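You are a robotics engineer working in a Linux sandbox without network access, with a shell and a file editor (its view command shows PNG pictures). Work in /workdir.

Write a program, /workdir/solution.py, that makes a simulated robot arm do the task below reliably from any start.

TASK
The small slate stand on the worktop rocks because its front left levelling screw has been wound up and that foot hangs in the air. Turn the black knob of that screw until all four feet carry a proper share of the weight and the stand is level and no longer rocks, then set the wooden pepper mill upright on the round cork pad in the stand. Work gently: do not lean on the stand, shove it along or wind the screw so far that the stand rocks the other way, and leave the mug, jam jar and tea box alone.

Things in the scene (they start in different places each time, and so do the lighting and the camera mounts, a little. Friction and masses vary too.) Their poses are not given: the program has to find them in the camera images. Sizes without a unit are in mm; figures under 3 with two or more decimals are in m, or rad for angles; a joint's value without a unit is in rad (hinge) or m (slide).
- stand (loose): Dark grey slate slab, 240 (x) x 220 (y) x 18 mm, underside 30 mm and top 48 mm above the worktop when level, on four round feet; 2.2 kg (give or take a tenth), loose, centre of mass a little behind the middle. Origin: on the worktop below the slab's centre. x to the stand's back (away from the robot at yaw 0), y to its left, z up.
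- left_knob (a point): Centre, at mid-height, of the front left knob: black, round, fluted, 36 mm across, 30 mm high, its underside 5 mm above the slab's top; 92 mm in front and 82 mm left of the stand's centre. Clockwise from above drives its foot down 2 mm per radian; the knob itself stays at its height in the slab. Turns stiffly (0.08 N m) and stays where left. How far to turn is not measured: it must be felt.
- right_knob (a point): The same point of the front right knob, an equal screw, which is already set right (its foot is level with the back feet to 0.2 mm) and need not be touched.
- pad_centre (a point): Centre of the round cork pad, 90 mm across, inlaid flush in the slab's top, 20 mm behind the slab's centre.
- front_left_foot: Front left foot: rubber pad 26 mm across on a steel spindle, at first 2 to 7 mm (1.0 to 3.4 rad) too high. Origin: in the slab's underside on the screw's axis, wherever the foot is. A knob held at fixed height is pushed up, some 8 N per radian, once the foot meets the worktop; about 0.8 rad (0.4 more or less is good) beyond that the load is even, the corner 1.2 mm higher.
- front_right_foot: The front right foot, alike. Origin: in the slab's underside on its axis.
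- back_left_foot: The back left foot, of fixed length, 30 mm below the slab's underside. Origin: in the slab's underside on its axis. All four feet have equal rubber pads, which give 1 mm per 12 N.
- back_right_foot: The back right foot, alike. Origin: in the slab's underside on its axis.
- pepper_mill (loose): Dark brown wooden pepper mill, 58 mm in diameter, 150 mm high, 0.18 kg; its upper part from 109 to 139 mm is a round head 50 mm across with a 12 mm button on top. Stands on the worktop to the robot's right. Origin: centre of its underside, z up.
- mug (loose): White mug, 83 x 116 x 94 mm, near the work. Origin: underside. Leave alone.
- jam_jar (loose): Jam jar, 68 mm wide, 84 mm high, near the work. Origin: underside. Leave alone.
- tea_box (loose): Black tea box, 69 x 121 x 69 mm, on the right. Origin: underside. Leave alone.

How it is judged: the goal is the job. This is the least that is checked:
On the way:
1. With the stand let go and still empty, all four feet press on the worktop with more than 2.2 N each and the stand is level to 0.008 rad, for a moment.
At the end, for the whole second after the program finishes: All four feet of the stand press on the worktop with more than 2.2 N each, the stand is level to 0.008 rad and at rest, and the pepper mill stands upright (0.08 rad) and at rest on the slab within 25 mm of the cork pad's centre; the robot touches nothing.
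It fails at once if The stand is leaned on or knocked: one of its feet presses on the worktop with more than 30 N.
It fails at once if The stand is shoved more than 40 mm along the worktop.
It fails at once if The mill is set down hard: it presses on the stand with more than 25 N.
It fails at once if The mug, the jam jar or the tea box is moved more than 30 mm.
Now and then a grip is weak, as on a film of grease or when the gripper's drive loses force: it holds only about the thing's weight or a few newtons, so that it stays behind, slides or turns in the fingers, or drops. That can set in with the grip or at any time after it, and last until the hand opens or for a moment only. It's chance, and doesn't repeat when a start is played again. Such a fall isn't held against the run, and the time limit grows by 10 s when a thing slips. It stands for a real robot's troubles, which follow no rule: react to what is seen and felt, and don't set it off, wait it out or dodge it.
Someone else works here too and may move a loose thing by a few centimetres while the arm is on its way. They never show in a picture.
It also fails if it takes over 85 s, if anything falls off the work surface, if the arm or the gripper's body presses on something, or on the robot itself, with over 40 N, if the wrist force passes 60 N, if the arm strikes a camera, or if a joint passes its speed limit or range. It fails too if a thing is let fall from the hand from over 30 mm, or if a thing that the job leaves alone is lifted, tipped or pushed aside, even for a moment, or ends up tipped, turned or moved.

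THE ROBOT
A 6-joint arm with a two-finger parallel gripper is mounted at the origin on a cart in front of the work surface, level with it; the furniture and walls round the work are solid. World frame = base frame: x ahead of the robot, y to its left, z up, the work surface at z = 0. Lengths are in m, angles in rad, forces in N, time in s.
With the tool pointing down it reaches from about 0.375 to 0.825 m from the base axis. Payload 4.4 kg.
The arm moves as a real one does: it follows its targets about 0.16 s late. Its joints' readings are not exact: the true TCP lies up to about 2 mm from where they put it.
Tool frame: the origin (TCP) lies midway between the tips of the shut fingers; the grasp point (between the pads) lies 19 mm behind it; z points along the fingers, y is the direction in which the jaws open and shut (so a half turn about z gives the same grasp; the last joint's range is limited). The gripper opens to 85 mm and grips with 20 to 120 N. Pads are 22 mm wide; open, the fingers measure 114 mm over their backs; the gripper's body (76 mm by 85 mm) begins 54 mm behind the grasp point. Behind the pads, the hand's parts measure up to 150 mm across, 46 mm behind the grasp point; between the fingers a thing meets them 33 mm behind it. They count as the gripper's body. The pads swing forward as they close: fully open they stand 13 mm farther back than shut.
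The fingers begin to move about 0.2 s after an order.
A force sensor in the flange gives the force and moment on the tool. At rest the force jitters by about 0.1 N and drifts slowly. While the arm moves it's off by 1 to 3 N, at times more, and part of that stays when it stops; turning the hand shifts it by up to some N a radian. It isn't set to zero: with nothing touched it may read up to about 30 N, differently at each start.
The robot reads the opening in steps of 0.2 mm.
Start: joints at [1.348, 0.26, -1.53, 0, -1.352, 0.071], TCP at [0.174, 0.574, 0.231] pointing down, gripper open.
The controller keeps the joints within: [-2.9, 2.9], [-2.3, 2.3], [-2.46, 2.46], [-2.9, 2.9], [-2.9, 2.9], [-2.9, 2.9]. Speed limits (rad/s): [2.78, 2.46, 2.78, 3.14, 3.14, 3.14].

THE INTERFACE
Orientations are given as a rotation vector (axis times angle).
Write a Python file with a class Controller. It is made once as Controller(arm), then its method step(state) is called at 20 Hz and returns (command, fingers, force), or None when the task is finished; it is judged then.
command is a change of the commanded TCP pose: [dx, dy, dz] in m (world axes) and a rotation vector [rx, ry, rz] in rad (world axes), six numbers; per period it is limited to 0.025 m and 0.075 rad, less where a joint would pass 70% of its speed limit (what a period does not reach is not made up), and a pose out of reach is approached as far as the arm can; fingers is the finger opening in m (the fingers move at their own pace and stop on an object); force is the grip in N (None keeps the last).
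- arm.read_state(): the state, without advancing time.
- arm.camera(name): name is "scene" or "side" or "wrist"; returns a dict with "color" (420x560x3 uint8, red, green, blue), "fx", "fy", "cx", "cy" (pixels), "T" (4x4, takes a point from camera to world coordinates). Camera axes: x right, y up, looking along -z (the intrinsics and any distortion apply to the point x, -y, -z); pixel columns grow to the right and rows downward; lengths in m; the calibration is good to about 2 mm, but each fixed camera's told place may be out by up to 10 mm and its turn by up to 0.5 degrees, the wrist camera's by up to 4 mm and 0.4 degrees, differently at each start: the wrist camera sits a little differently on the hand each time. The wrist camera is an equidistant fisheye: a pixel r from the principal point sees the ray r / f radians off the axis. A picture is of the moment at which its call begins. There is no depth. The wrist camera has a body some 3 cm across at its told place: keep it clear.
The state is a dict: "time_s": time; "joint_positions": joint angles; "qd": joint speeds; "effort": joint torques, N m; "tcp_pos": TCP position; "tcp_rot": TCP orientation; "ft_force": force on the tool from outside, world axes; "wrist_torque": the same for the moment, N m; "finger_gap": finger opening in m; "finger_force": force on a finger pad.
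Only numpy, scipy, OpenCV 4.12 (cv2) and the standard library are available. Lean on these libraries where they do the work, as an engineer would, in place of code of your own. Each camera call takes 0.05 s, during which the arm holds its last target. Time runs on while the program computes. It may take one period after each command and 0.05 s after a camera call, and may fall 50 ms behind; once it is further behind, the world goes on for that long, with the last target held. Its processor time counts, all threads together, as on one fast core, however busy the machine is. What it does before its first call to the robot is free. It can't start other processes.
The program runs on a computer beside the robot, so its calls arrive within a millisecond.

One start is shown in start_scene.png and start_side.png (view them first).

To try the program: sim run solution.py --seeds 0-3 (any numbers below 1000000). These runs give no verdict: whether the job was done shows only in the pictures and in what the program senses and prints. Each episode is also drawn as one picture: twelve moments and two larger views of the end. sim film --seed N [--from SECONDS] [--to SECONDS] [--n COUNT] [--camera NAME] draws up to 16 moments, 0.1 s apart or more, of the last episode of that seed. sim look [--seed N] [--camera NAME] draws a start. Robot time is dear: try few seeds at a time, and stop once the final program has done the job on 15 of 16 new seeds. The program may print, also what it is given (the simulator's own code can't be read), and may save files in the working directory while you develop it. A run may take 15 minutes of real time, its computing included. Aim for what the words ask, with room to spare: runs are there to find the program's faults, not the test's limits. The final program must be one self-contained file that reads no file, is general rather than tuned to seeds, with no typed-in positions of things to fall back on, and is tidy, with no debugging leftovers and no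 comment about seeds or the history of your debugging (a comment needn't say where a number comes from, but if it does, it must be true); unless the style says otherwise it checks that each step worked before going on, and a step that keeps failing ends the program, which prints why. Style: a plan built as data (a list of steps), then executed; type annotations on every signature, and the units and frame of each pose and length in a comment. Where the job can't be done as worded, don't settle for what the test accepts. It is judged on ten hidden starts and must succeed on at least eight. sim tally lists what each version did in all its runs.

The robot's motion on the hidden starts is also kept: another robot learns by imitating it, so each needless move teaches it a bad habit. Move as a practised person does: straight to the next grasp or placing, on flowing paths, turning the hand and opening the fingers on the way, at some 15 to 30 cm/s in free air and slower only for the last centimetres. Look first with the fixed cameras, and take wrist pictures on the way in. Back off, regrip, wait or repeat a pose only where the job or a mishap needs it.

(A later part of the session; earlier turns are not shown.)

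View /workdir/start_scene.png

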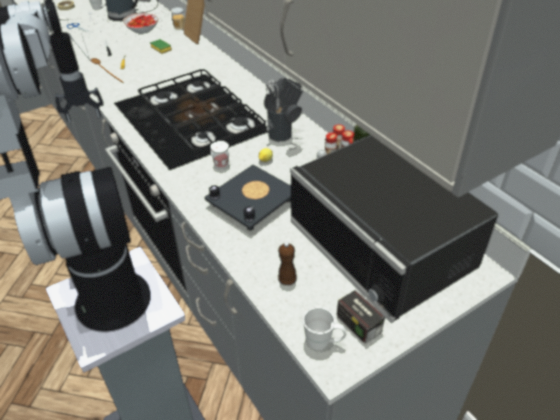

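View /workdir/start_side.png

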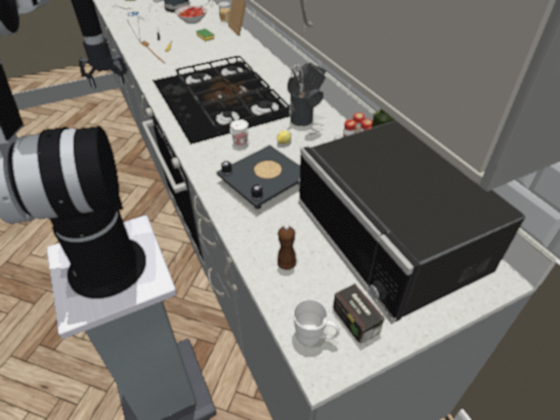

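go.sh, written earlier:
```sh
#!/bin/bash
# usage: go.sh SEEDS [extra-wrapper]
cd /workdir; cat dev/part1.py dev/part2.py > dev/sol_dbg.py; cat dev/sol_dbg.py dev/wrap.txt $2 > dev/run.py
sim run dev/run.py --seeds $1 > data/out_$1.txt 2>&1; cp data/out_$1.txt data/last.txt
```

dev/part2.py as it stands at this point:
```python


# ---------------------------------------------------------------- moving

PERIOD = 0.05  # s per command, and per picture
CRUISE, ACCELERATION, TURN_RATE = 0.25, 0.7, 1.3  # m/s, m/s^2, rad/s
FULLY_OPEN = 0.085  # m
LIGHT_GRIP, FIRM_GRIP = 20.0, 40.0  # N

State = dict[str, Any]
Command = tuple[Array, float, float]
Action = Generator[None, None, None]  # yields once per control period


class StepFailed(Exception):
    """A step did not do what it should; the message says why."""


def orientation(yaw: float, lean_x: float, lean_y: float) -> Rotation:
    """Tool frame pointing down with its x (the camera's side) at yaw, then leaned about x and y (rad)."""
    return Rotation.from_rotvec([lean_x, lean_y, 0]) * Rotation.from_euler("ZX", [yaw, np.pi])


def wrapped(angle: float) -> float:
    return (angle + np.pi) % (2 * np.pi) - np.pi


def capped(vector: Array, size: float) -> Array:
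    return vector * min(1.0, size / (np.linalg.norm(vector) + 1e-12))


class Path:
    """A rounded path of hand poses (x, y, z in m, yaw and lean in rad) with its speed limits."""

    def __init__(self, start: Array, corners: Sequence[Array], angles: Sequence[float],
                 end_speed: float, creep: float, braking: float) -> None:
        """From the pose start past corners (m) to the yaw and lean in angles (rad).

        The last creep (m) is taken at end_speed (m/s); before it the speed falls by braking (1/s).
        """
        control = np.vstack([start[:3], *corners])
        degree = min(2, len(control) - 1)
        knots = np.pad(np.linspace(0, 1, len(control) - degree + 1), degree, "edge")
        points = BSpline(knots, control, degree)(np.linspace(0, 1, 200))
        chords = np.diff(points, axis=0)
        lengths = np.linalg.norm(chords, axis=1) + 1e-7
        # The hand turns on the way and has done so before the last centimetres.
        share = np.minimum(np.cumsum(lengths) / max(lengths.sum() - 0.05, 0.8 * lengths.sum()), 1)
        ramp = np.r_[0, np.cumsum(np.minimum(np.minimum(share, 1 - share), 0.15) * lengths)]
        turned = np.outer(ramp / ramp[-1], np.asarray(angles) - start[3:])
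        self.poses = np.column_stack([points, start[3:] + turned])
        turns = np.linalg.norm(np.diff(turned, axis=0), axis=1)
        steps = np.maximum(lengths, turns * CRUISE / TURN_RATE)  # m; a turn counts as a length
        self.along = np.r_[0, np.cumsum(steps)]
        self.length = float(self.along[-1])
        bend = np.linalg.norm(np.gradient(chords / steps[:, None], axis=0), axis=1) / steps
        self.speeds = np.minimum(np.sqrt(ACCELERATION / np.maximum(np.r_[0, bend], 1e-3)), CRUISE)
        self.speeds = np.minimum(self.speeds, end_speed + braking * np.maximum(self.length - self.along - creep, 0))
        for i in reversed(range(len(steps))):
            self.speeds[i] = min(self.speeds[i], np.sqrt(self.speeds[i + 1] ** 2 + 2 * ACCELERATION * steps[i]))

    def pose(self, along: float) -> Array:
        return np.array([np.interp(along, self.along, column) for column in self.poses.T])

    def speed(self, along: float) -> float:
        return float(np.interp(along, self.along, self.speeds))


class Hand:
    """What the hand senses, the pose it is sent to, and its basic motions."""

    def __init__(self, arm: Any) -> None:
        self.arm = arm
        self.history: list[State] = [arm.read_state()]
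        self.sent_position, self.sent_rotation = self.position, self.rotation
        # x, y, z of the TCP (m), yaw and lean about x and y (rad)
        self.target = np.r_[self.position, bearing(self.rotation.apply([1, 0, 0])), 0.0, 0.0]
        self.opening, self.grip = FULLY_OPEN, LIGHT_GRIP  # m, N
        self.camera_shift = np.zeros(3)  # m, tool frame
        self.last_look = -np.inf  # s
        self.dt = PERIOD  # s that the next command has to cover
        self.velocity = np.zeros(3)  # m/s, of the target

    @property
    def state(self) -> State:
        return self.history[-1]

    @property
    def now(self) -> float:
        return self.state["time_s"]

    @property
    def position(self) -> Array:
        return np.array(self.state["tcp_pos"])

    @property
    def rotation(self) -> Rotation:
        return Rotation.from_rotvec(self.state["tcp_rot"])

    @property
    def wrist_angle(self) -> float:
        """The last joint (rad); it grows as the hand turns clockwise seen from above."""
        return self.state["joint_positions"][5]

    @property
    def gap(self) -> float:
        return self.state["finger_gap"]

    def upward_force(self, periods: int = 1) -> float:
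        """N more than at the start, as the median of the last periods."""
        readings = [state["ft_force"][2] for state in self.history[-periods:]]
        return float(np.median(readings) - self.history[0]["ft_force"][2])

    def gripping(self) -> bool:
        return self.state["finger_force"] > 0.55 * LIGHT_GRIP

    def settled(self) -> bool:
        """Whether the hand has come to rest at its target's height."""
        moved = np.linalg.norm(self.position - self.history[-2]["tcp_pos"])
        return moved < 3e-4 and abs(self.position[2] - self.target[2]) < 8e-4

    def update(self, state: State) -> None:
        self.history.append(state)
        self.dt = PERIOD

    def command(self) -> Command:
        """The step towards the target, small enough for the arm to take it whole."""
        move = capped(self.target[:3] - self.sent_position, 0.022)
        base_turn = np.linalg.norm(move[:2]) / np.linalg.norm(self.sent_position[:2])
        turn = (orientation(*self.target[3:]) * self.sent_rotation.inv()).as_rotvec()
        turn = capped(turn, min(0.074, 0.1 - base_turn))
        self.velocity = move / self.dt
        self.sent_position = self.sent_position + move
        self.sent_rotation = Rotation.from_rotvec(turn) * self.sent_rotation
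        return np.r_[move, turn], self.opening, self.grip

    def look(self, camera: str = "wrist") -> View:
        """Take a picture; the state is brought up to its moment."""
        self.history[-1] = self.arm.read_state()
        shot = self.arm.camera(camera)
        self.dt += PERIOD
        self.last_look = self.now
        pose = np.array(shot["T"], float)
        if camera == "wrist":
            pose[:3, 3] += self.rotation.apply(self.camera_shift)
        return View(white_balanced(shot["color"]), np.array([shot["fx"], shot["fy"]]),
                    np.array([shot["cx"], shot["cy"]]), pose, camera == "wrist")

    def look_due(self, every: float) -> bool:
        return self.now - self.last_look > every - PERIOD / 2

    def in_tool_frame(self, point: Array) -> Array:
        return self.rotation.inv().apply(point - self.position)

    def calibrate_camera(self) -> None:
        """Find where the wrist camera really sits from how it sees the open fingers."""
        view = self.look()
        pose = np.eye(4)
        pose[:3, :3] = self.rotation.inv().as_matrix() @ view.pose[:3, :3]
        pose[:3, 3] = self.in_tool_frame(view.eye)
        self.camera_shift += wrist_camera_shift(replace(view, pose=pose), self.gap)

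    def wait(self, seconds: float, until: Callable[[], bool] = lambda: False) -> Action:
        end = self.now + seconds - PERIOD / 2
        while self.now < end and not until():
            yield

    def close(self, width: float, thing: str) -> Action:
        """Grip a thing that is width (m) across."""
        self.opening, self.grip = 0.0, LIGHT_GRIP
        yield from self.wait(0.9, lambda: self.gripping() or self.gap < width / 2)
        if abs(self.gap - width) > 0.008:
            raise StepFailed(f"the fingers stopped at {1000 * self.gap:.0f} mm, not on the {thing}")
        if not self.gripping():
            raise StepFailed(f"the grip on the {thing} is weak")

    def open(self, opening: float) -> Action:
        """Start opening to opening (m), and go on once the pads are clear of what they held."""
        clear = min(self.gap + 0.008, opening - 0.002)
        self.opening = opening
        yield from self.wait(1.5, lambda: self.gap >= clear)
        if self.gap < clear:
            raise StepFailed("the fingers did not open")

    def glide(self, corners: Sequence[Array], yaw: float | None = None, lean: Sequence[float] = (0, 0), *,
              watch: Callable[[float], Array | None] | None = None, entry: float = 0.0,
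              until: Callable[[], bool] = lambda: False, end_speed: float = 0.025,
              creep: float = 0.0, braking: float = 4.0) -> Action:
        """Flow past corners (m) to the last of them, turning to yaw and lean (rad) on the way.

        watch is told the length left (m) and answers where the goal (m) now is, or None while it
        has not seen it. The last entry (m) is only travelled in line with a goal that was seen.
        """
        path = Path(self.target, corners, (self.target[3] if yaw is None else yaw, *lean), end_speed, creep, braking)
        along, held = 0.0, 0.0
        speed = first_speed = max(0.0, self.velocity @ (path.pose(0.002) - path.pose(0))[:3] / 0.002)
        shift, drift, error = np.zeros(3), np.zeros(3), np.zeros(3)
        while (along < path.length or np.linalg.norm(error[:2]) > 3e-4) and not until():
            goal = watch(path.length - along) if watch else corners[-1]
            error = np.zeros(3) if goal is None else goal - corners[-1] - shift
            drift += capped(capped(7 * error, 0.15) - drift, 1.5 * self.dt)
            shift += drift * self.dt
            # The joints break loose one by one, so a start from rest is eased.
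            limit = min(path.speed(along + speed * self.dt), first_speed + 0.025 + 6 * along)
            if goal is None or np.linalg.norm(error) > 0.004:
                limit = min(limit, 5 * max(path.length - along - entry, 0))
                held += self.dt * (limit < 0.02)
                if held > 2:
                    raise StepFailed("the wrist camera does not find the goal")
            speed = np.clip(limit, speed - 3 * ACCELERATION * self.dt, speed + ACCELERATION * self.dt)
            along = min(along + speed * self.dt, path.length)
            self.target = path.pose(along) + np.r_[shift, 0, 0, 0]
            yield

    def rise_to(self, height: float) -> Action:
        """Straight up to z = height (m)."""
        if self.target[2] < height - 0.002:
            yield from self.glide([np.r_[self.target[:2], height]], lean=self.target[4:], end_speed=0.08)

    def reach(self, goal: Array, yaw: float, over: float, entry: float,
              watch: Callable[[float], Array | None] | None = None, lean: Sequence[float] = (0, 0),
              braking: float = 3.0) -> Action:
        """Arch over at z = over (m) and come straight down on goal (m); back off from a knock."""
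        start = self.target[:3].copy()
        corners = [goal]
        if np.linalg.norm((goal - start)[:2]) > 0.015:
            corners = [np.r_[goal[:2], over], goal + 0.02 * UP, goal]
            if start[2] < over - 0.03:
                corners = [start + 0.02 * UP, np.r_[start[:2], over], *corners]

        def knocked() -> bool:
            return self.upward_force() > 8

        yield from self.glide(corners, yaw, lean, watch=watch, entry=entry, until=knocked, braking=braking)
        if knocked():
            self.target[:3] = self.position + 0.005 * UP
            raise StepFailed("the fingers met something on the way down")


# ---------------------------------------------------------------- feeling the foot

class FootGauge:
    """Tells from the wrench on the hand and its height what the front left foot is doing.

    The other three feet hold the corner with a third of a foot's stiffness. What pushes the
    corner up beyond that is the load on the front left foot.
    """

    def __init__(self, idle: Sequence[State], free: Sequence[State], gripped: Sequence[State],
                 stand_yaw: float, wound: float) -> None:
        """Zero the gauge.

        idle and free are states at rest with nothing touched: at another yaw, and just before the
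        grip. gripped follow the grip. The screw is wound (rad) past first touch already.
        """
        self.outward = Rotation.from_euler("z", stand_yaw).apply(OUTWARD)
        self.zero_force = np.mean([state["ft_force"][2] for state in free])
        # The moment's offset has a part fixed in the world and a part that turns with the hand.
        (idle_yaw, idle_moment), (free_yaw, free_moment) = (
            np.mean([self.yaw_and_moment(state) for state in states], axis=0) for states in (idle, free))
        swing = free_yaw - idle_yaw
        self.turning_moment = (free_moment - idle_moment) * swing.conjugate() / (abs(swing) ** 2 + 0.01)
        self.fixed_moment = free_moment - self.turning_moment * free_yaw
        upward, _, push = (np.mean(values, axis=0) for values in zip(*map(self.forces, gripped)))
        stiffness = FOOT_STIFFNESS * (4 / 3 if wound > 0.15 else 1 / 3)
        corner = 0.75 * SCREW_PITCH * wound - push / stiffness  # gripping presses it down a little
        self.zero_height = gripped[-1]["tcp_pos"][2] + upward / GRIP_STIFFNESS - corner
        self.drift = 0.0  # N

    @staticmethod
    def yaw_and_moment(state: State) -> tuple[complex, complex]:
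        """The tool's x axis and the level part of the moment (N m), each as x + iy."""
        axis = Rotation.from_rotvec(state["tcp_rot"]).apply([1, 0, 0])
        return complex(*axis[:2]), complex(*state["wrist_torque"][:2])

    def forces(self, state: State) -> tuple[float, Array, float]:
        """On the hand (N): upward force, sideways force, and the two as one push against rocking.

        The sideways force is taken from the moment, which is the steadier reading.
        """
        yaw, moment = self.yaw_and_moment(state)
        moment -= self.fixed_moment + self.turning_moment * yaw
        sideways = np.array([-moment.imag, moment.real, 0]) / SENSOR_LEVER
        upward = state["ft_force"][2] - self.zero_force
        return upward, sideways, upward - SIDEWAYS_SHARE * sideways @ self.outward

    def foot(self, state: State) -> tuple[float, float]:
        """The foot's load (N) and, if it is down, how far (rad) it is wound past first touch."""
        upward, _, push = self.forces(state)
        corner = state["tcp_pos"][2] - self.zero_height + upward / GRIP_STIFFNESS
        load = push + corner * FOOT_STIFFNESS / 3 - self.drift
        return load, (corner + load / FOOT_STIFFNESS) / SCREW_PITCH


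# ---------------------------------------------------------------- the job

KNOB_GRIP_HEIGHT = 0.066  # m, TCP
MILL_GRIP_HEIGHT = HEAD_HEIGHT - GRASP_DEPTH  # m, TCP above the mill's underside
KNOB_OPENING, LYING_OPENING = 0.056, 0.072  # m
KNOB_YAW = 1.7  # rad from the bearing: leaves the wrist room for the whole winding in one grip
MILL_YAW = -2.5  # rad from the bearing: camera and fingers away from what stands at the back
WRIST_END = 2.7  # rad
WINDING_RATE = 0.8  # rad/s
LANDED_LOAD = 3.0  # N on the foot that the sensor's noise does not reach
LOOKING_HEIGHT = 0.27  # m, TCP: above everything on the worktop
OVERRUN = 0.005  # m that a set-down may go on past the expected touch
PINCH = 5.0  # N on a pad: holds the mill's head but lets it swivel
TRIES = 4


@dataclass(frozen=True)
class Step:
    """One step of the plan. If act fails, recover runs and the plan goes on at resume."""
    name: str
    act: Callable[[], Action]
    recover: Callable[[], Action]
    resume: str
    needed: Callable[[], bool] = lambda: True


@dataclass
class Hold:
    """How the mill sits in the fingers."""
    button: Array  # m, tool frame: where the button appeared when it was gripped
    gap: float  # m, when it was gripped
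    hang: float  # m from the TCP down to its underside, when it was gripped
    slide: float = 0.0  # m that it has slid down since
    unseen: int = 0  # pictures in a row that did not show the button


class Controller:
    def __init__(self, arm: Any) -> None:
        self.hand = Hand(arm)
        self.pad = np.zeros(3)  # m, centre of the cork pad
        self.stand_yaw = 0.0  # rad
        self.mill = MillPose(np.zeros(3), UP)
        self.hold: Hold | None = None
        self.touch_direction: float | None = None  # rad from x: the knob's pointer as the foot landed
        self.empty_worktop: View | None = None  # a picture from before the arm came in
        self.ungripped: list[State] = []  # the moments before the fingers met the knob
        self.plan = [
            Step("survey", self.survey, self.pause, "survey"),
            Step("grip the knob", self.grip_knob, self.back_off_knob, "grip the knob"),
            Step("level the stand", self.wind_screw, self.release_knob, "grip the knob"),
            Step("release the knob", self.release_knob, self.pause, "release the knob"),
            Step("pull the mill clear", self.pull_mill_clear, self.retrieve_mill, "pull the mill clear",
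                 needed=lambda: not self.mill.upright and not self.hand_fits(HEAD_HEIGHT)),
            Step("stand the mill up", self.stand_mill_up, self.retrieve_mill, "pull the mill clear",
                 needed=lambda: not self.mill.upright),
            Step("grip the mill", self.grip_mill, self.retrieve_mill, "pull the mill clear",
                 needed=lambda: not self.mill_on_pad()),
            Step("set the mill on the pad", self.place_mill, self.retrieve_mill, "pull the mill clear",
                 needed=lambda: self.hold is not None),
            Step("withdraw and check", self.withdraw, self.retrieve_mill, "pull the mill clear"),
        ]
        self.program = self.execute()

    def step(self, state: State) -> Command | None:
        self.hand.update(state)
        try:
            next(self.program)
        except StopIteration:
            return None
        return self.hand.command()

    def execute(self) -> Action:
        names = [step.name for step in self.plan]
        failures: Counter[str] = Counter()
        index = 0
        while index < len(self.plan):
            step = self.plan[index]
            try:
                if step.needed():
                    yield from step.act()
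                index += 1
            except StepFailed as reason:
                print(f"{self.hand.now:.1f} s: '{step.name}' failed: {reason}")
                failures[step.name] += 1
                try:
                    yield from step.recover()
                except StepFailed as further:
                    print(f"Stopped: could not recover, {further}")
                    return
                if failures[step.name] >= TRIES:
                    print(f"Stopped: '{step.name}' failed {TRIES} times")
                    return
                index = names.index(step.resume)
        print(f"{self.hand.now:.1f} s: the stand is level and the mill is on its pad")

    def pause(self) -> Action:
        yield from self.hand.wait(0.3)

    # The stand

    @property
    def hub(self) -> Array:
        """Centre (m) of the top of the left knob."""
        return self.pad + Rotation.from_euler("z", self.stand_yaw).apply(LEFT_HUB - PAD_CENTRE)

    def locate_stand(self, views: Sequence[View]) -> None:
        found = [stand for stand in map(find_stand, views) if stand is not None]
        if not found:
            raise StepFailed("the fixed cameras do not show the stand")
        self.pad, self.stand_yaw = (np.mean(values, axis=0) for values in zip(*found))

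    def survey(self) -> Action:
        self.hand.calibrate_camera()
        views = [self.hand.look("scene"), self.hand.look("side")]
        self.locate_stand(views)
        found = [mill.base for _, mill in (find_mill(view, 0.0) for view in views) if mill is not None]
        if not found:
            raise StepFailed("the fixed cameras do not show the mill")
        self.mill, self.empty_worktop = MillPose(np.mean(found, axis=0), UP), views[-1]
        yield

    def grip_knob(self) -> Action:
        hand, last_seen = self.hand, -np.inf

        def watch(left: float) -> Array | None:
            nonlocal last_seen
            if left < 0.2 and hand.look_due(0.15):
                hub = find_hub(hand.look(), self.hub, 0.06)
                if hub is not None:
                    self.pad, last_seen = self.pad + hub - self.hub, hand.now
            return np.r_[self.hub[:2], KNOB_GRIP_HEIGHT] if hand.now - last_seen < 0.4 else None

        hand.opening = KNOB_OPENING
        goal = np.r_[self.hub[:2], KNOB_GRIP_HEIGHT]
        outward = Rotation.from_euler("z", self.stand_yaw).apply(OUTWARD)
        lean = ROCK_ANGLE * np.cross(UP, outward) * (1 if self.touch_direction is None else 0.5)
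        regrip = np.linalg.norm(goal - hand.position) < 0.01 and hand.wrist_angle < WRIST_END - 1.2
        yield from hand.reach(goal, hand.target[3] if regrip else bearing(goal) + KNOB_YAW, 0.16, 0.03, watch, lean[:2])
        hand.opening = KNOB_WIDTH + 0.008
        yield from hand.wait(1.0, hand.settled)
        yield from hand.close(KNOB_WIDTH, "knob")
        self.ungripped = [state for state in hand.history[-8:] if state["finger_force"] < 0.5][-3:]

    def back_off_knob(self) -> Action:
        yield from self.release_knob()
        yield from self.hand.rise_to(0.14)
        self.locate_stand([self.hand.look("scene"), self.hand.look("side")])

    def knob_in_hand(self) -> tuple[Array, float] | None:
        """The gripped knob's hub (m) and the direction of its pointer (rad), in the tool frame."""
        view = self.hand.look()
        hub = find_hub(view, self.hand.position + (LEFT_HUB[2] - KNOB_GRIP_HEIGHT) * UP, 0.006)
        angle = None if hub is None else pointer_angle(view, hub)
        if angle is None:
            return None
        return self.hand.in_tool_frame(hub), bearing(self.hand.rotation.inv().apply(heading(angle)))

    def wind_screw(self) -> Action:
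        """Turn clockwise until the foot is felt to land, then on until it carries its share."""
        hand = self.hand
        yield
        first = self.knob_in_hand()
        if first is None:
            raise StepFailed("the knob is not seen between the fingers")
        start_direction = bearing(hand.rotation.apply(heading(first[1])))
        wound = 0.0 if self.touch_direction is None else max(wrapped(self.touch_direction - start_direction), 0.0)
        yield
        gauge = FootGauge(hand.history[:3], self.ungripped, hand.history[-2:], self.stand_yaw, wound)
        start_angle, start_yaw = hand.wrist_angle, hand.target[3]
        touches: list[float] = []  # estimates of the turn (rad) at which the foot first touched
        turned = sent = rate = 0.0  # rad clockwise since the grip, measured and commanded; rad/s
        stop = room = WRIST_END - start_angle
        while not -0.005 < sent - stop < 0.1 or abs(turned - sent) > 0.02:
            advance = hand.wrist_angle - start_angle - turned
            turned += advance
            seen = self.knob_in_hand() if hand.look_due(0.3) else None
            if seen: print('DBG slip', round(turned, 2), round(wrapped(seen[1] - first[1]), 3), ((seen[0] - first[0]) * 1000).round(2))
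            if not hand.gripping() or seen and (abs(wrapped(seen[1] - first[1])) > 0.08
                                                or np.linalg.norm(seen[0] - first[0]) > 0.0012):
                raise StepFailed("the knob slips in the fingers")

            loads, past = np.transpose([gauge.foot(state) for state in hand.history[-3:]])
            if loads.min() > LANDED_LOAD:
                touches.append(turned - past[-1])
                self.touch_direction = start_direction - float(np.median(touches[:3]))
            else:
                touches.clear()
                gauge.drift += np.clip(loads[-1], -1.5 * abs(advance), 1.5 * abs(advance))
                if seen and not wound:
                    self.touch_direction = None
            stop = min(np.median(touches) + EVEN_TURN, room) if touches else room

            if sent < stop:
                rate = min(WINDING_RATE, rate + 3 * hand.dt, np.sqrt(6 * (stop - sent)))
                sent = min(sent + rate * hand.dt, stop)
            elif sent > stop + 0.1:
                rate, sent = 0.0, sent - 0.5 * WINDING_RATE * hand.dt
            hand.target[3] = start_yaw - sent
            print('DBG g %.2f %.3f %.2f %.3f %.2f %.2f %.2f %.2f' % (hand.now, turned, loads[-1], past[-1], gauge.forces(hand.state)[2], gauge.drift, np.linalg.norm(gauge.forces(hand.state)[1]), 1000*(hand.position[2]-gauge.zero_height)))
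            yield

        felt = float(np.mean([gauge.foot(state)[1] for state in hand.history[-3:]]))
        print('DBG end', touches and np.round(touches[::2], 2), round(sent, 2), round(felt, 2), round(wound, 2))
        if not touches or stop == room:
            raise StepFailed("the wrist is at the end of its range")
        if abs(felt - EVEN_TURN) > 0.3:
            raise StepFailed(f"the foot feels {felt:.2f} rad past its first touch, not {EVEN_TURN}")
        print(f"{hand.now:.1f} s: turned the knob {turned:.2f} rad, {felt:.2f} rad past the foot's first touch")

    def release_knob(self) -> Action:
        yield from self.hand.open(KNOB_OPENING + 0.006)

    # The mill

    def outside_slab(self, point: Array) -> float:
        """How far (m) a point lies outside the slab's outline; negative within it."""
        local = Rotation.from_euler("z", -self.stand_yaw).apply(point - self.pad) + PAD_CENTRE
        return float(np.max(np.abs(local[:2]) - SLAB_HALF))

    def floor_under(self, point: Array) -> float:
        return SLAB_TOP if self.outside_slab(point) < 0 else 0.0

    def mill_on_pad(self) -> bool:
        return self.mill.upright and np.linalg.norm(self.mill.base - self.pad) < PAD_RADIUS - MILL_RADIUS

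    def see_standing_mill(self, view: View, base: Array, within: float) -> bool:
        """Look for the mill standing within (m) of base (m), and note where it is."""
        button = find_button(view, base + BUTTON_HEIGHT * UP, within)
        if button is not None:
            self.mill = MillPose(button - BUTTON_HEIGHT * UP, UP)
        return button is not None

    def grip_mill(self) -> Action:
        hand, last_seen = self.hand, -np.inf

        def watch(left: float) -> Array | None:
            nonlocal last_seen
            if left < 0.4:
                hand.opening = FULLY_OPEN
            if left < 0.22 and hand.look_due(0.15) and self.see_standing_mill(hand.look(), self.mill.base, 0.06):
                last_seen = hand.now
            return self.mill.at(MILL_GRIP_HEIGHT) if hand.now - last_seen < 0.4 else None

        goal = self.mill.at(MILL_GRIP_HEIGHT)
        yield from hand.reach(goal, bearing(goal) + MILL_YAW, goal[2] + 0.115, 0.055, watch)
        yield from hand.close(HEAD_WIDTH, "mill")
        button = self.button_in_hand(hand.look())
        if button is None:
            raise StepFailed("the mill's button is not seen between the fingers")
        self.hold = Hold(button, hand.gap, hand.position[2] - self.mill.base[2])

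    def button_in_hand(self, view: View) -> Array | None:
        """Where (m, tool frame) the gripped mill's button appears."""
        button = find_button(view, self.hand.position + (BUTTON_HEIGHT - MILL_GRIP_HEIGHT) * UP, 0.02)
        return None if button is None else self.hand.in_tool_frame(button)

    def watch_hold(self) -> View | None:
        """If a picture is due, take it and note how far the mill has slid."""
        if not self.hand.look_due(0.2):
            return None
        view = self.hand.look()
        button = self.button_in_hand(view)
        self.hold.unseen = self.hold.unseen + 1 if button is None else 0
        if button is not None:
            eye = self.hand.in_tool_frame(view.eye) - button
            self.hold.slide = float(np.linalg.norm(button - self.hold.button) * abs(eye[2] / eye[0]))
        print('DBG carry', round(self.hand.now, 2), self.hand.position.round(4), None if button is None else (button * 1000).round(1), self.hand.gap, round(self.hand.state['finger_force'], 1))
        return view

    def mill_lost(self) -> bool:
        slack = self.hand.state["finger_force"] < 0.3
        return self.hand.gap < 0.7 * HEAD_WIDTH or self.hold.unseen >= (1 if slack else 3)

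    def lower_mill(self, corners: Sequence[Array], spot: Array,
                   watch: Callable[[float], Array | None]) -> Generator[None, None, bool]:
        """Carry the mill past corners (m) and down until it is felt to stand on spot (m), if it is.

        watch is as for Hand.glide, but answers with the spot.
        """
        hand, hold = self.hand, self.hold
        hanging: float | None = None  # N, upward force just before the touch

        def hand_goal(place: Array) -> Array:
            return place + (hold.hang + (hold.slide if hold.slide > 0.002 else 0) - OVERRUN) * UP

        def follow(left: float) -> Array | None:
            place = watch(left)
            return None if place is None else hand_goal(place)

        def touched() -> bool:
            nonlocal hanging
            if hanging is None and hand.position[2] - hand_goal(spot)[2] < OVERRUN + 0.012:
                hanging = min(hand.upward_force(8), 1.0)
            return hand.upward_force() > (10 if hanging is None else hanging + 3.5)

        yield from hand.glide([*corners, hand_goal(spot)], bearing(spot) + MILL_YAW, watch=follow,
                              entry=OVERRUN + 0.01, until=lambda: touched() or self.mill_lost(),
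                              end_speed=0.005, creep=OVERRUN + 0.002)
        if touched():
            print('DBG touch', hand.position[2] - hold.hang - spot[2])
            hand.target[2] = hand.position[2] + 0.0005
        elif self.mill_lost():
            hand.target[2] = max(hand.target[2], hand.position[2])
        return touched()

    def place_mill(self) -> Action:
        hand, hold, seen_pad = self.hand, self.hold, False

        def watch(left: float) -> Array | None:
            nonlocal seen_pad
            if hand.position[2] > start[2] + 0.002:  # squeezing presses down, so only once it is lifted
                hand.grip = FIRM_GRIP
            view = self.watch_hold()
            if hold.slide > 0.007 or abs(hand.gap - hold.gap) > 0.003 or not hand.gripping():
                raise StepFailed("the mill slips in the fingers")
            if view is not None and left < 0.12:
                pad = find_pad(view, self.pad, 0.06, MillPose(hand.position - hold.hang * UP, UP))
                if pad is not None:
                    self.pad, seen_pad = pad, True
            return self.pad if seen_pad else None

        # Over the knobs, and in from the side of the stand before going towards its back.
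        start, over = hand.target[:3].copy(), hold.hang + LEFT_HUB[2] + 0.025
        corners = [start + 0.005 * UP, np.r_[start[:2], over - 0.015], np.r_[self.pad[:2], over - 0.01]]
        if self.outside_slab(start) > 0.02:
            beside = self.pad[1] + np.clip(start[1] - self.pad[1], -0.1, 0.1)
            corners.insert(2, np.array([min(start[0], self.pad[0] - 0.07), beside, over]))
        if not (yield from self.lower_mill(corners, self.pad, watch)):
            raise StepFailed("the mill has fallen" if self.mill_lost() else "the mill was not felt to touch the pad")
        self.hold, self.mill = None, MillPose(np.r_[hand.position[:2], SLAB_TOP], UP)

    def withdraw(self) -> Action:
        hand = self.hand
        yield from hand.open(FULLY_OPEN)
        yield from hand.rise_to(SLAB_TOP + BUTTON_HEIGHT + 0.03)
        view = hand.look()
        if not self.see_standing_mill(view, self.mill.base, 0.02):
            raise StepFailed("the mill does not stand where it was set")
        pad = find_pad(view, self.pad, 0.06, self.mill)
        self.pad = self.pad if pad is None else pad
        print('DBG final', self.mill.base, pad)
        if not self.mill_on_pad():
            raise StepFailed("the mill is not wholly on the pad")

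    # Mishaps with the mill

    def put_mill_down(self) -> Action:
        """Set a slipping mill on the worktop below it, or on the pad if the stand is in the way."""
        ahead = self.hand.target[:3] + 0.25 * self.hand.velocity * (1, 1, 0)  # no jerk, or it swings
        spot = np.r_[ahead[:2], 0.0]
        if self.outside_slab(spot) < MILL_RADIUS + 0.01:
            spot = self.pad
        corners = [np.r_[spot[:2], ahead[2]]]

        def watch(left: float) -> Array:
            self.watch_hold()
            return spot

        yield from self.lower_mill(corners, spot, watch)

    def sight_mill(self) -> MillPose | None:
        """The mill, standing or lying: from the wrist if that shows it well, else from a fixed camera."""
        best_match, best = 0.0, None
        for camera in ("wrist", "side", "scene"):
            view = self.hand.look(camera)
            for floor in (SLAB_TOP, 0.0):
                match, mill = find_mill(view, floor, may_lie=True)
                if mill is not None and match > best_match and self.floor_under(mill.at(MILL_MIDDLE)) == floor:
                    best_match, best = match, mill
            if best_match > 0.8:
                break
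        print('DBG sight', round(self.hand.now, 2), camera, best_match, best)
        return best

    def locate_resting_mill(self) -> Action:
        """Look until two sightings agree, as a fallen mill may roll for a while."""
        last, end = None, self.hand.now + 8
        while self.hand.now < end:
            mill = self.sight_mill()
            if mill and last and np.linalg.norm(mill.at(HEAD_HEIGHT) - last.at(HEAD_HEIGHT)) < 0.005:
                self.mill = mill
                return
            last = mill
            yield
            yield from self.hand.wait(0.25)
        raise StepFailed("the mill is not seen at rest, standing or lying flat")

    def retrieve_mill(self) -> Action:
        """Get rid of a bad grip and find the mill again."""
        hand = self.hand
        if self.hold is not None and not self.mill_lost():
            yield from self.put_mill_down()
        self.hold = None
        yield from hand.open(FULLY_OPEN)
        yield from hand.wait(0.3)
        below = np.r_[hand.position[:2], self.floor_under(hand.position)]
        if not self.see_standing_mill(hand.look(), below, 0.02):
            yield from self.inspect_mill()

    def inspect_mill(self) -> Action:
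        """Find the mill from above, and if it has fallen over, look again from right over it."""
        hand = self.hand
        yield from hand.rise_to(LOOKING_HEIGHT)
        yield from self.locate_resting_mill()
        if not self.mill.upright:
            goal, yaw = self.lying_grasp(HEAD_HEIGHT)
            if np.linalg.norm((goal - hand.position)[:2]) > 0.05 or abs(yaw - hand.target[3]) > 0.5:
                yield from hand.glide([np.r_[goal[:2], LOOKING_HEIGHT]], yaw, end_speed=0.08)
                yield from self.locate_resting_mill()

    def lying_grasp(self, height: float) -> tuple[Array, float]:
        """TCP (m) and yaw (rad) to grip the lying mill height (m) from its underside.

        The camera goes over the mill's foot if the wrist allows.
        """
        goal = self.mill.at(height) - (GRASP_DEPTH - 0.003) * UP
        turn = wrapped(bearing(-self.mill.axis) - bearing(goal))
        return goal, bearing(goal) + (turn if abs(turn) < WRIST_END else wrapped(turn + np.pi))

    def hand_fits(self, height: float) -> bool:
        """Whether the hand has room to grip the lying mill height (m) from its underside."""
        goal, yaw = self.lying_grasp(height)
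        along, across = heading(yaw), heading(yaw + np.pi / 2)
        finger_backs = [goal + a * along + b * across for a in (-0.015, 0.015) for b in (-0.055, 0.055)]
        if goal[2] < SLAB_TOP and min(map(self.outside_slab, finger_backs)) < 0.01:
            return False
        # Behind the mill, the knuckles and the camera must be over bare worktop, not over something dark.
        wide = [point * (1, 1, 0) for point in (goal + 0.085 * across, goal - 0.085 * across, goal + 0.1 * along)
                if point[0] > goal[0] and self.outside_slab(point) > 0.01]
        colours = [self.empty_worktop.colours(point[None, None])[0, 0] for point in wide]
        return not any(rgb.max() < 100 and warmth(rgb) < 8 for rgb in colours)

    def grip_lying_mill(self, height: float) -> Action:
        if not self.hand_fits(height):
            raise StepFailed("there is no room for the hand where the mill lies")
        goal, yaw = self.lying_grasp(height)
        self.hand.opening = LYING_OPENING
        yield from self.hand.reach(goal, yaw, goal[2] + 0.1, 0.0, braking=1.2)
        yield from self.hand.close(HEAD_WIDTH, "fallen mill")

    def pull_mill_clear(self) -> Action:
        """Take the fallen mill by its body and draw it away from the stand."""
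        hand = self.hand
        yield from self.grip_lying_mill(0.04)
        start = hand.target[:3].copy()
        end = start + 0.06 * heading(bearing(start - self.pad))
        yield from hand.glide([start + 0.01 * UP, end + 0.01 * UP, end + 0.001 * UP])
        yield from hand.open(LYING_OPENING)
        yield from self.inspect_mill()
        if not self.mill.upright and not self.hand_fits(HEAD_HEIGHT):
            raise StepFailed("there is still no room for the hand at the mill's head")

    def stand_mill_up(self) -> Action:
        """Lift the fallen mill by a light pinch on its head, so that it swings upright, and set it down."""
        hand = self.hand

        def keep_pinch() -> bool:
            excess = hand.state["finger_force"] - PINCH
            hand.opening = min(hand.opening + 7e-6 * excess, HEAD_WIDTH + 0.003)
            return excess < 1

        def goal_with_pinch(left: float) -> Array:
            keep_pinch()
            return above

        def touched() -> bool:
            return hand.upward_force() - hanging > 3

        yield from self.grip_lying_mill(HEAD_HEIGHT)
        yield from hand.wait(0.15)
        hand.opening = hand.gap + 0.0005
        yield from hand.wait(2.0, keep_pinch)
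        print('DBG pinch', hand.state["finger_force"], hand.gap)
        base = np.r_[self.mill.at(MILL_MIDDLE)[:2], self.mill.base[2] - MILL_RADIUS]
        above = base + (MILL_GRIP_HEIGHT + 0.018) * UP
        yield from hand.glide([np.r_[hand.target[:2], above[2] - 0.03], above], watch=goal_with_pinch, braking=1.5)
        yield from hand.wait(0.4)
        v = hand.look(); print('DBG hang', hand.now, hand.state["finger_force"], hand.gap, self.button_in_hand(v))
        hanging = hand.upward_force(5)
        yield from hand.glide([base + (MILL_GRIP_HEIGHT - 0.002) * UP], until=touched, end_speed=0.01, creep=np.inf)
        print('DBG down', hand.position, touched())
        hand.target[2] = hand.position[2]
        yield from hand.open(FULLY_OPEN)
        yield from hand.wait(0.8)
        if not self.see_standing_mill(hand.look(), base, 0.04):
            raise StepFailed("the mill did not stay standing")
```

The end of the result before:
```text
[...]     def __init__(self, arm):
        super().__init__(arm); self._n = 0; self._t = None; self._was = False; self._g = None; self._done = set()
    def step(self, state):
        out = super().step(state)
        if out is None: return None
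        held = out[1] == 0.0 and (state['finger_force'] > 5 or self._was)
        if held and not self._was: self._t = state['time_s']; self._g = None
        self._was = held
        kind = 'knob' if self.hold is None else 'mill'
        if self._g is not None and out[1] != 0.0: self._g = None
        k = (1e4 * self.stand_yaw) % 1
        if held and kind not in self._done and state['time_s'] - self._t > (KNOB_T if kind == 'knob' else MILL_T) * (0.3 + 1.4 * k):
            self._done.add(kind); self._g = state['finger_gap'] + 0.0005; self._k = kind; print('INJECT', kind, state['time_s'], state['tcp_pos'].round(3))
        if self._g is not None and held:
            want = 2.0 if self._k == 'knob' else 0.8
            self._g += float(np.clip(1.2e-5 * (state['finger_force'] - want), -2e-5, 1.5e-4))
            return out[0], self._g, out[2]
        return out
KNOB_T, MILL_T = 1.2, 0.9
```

```bash
cd /workdir && cat dev/ev.py | head -70; python3 - <<'E'
import glob,pickle,numpy as np
for f in sorted(glob.glob('data/r_*.log'))[-40:]:
    L=pickle.load(open(f,'rb'))
    z=np.array([s['tcp_pos'][2] for s in L]);F=np.array([s['ft_force'][2] for s in L]);g=np.array([s['finger_gap'] for s in L]);ff=np.array([s['finger_force'] for s in L])
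    F-=F[0]
    m=(g>0.045)&(g<0.055)&(ff>10)&(z>0.16)
    fr=(ff<0.5)
    if m.sum(): print(f[-12:],len(L),'carry',np.percentile(F[m],[0,50,100]).round(1),'free',np.percentile(F[fr],[0,50,95,100]).round(1))
E
```

```text
import sys,re,pickle; sys.path.insert(0,'dev')
from plot import *
from sol_dbg import *
from ba import tool
np.set_printoptions(precision=3,suppress=True,linewidth=200)
def V(c,pose,fish): return View(white_balanced(c['color']),np.array([c['fx'],c['fy']]),np.array([c['cx'],c['cy']]),pose,fish)
def runs(fn):
    for blk in re.split(r'(?m)^(?=seed \d+: )',open(fn).read())[1:]:
        m=re.search(r'LOG (\S+)',blk); yield int(blk.split()[1][:-1]),blk,(m.group(1) if m else None)
def truth(name):
    P=pickle.load(open(name+'.pic','rb')); n,s,c=P[0]
    sh=wrist_camera_shift(V(c,np.linalg.inv(tool(s))@c['T'],True),s['finger_gap'])
    def W(p): T=p[2]['T'].copy(); T[:3,3]+=tool(p[1])[:3,:3]@sh; return V(p[2],T,True)
    yaw=np.mean([find_stand(V(p[2],p[2]['T'],False))[1] for p in P[1:3]]); out=[]
    for p in [p for p in P if p[0]=='wrist'][-10:]:
        v=W(p); c=np.r_[p[1]['tcp_pos'][:2],.083]; r=Rotation.from_euler('z',yaw)
        a=find_hub(v,c+r.apply([-.112,.082,0]),.05); b=find_hub(v,c+r.apply([-.112,-.082,0]),.05)
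        if a is None or b is None or abs(np.linalg.norm(a-b)-.164)>.005: continue
        y=bearing(a-b)-np.pi/2; pa,pb=pointer_angle(v,a),pointer_angle(v,b)
        if pa is not None and pb is not None: out.append([-wrapped(pa-y),-wrapped(pb-y),y-yaw])
    return np.median(out,0) if out else np.full(3,np.nan)
if __name__=='__main__':
  cols=[]
  for seed,blk,name in runs(sys.argv[1]):
    if name is None: print(seed,blk[:1500]); continue
    tr=truth(name); g=np.array([l.split()[2:] for l in blk.splitlines() if 'DBG g' in l],float)
    print(seed,blk.splitlines()[0].split(':',1)[1],'over-wound L,R, yaw err',tr,'turn',g[-1,1],'maxside',g[:,6].max(),'maxpush',g[:,4].max(),'|',blk.splitlines()[1].split('):')[1])
    for l in blk.splitlines()[3:]:
        if 'DBG end' in l or 'DBG touch' in l or 'DBG final' in l or not('DBG' in l or 'LOG' in l or 'drawn' in l or 'level and the' in l): print('     ',l.strip())
    true=np.maximum(g[:,1]-g[-1,1]+.8+np.nan_to_num(tr[0]),-.3)
    cols.append(np.vstack([panel(g[:,1],[g[:,2],g[:,4],g[:,5],g[:,6]],f'{seed} load push drift side',450,220),panel(g[:,1],[g[:,3],true,g[:,7]/2],'past, true, H/2',450,220)]))
  while len(cols)%4: cols.append(cols[0]*0)
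  cv2.imwrite('pics/o.png',np.vstack([np.hstack(cols[i:i+4]) for i in range(0,len(cols),4)]))
58611510.log 376 carry [-2.3 -1.3 -0.1] free [-2.   0.1  0.8  1.4]
62519751.log 376 carry [-3.6 -2.3 -1.5] free [-1.8  0.1  1.1  1.9]
40374364.log 267 carry [-3.1 -1.9 -0.4] free [-2.8 -0.2  0.7  1.6]
42775313.log 295 carry [-3.2 -1.2  0. ] free [-1.7  0.3  1.2  1.7]
42780407.log 275 carry [-2.2 -1.2 -0.1] free [-2.2  0.1  1.2  1.6]
80542610.log 293 carry [-2.5 -1.2 -0.3] free [-2.   0.1  1.2  1.7]
82737157.log 272 carry [-2.5 -1.3  0.8] free [-2.6  0.2  1.1  1.7]
05521085.log 276 carry [-2.2 -1.5 -0.5] free [-2.8  0.1  0.8  1.5]
77853321.log 258 carry [-2.1 -1.5 -0.2] free [-1.6  0.3  1.3  1.9]
24849678.log 298 carry [-2.9 -1.3 -0.2] free [-2.4  0.3  1.2  1.7]
34860004.log 401 carry [-2.8 -1.3  0. ] free [-1.8 -0.1  0.7  1.5]
15741464.log 537 carry [-3.6 -2.3 -1. ] free [-2.9 -0.2  0.6  1.5]
37281926.log 400 carry [-4.6 -2.  -0.8] free [-2.3  0.1  0.8  2.7]
81682114.log 971 carry [-3.  -1.7  0.1] free [-2.5  0.4  1.2  2.4]
97295201.log 434 carry [-2.8 -1.6  0.2] free [-1.8  0.4  1.   2. ]
84151178.log 490 carry [-3.7 -1.8 -1. ] free [-2.2  0.2  1.   2. ]
18272918.log 332 carry [-2.9 -1.4 -0. ] free [-1.7  0.1  0.9  1.5]
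20446955.log 266 carry [-2.7 -1.6 -0.3] free [-2.3  0.2  1.1  1.6]
21106751.log 269 carry [-2.8 -1.4  0.8] free [-1.5  0.4  1.2  1.9]
30801390.log 284 carry [-2.3 -1.4  0.2] free [-2.3  0.2  1.   1.6]
11197500.log 279 carry [-3.9 -1.6 -0.3] free [-1.8  0.1  1.1  1.7]
13928544.log 317 carry [-2.1 -1.4 -0.3] free [-1.7  0.5  1.4  2.4]
93802348.log 272 carry [-3.3 -2.2 -0.2] free [-2.4 -0.1  0.7  1.1]
44958673.log 278 carry [-2.7 -1.7 -0.6] free [-2.1  0.1  0.9  1.7]
43492292.log 266 carry [-2.7 -1.7 -0.2] free [-2.3  0.2  0.9  1.6]
54968895.log 269 carry [-2.8 -1.4  0.9] free [-1.5  0.4  1.2  1.7]
93699092.log 283 carry [-2.7 -1.4  0.2] free [-2.2  0.2  1.   1.5]
87118714.log 330 carry [-2.8 -1.5 -0. ] free [-1.8  0.1  1.   1.5]
```

```bash
cd /workdir && python3 - <<'E'
p='dev/part2.py'; s=open(p).read()
old=s[s.index("        hanging: float | None = None  # N, upward force just before the touch"):s.index("        yield from hand.glide([*corners, hand_goal(spot)]")]
new='''        touch_force = np.inf  # N upward that count as the touch

        def hand_goal(place: Array) -> Array:
            return place + (hold.hang + (hold.slide if hold.slide > 0.002 else 0) - OVERRUN) * UP

        def follow(left: float) -> Array | None:
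            nonlocal touch_force
            if left < OVERRUN + 0.008 and touch_force >= KNOCK:
                touch_force = min(hand.upward_force(8), 1.0) + 3.5
            elif left < 0.06:
                touch_force = min(touch_force, KNOCK)
            place = watch(left)
            return None if place is None else hand_goal(place)

        def touched() -> bool:
            return hand.upward_force() > touch_force

'''
s=s.replace(old,new)
s=s.replace("            return self.upward_force() > 8\n","            return self.upward_force() > KNOCK\n")
s=s.replace("LIGHT_GRIP, FIRM_GRIP = 20.0, 40.0  # N\n","LIGHT_GRIP, FIRM_GRIP = 20.0, 40.0  # N\nKNOCK = 8.0  # N upward that free motion does not reach\n")
open(p,'w').write(s)
E
dev/go.sh 23-26; python3 dev/ev.py data/last.txt
```

```text
23  ran (17.9 s) over-wound L,R, yaw err [-0.061 -0.065 -0.005] turn 1.437 maxside 20.4 maxpush 14.11 |  {'wrist_N': 26.5, 'joint_speed': 0.38}; upsets: ['pepper_mill was moved 27 mm at 9.1 s']
      DBG end [0.64 0.67 0.69 0.68 0.65 0.63 0.64 0.64] 1.45 0.79 0.0
      6.2 s: turned the knob 1.44 rad, 0.79 rad past the foot's first touch
      DBG touch 0.00206921618481172
      DBG final [0.55846476 0.12165062 0.048     ] [0.55722634 0.11379667 0.048     ]
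24  ran (18.7 s) over-wound L,R, yaw err [-0.006  0.01  -0.016] turn 2.02 maxside 5.3 maxpush 12.97 |  {'wrist_N': 14.76, 'joint_speed': 0.36}; upsets: ['pepper_mill was moved 35 mm at 9.9 s']
      DBG end [1.26 1.25 1.22 1.22 1.21 1.23 1.22 1.18] 2.03 0.84 0.0
      7.1 s: turned the knob 2.02 rad, 0.84 rad past the foot's first touch
      DBG touch -0.0003037300245555541
      DBG final [0.55803636 0.11520839 0.048     ] [0.5575311  0.11504417 0.048     ]
25  ran (18.65 s) over-wound L,R, yaw err [ 0.006 -0.065 -0.018] turn 2.416 maxside 6.44 maxpush 12.97 |  {'wrist_N': 13.3, 'joint_speed': 0.36}
      DBG end [1.7  1.63 1.62 1.62 1.64 1.57 1.58] 2.43 0.84 0.0
      7.5 s: turned the knob 2.42 rad, 0.84 rad past the foot's first touch
      DBG touch 0.0021197907198957644
      DBG final [0.56730396 0.13805858 0.048     ] [0.57227582 0.13392535 0.048     ]
26  ran (18.3 s) over-wound L,R, yaw err [0.072 0.098 0.003] turn 2.011 maxside 5.14 maxpush 13.28 |  {'wrist_N': 15.17, 'joint_speed': 0.38}
      DBG end [1.24 1.22 1.26 1.23 1.26 1.19] 2.03 0.81 0.0
      7.0 s: turned the knob 2.01 rad, 0.81 rad past the foot's first touch
      DBG touch -0.0004054363419646878
      DBG final [0.57559547 0.13030768 0.048     ] [0.5748513  0.12984306 0.048     ]
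      4 run
```

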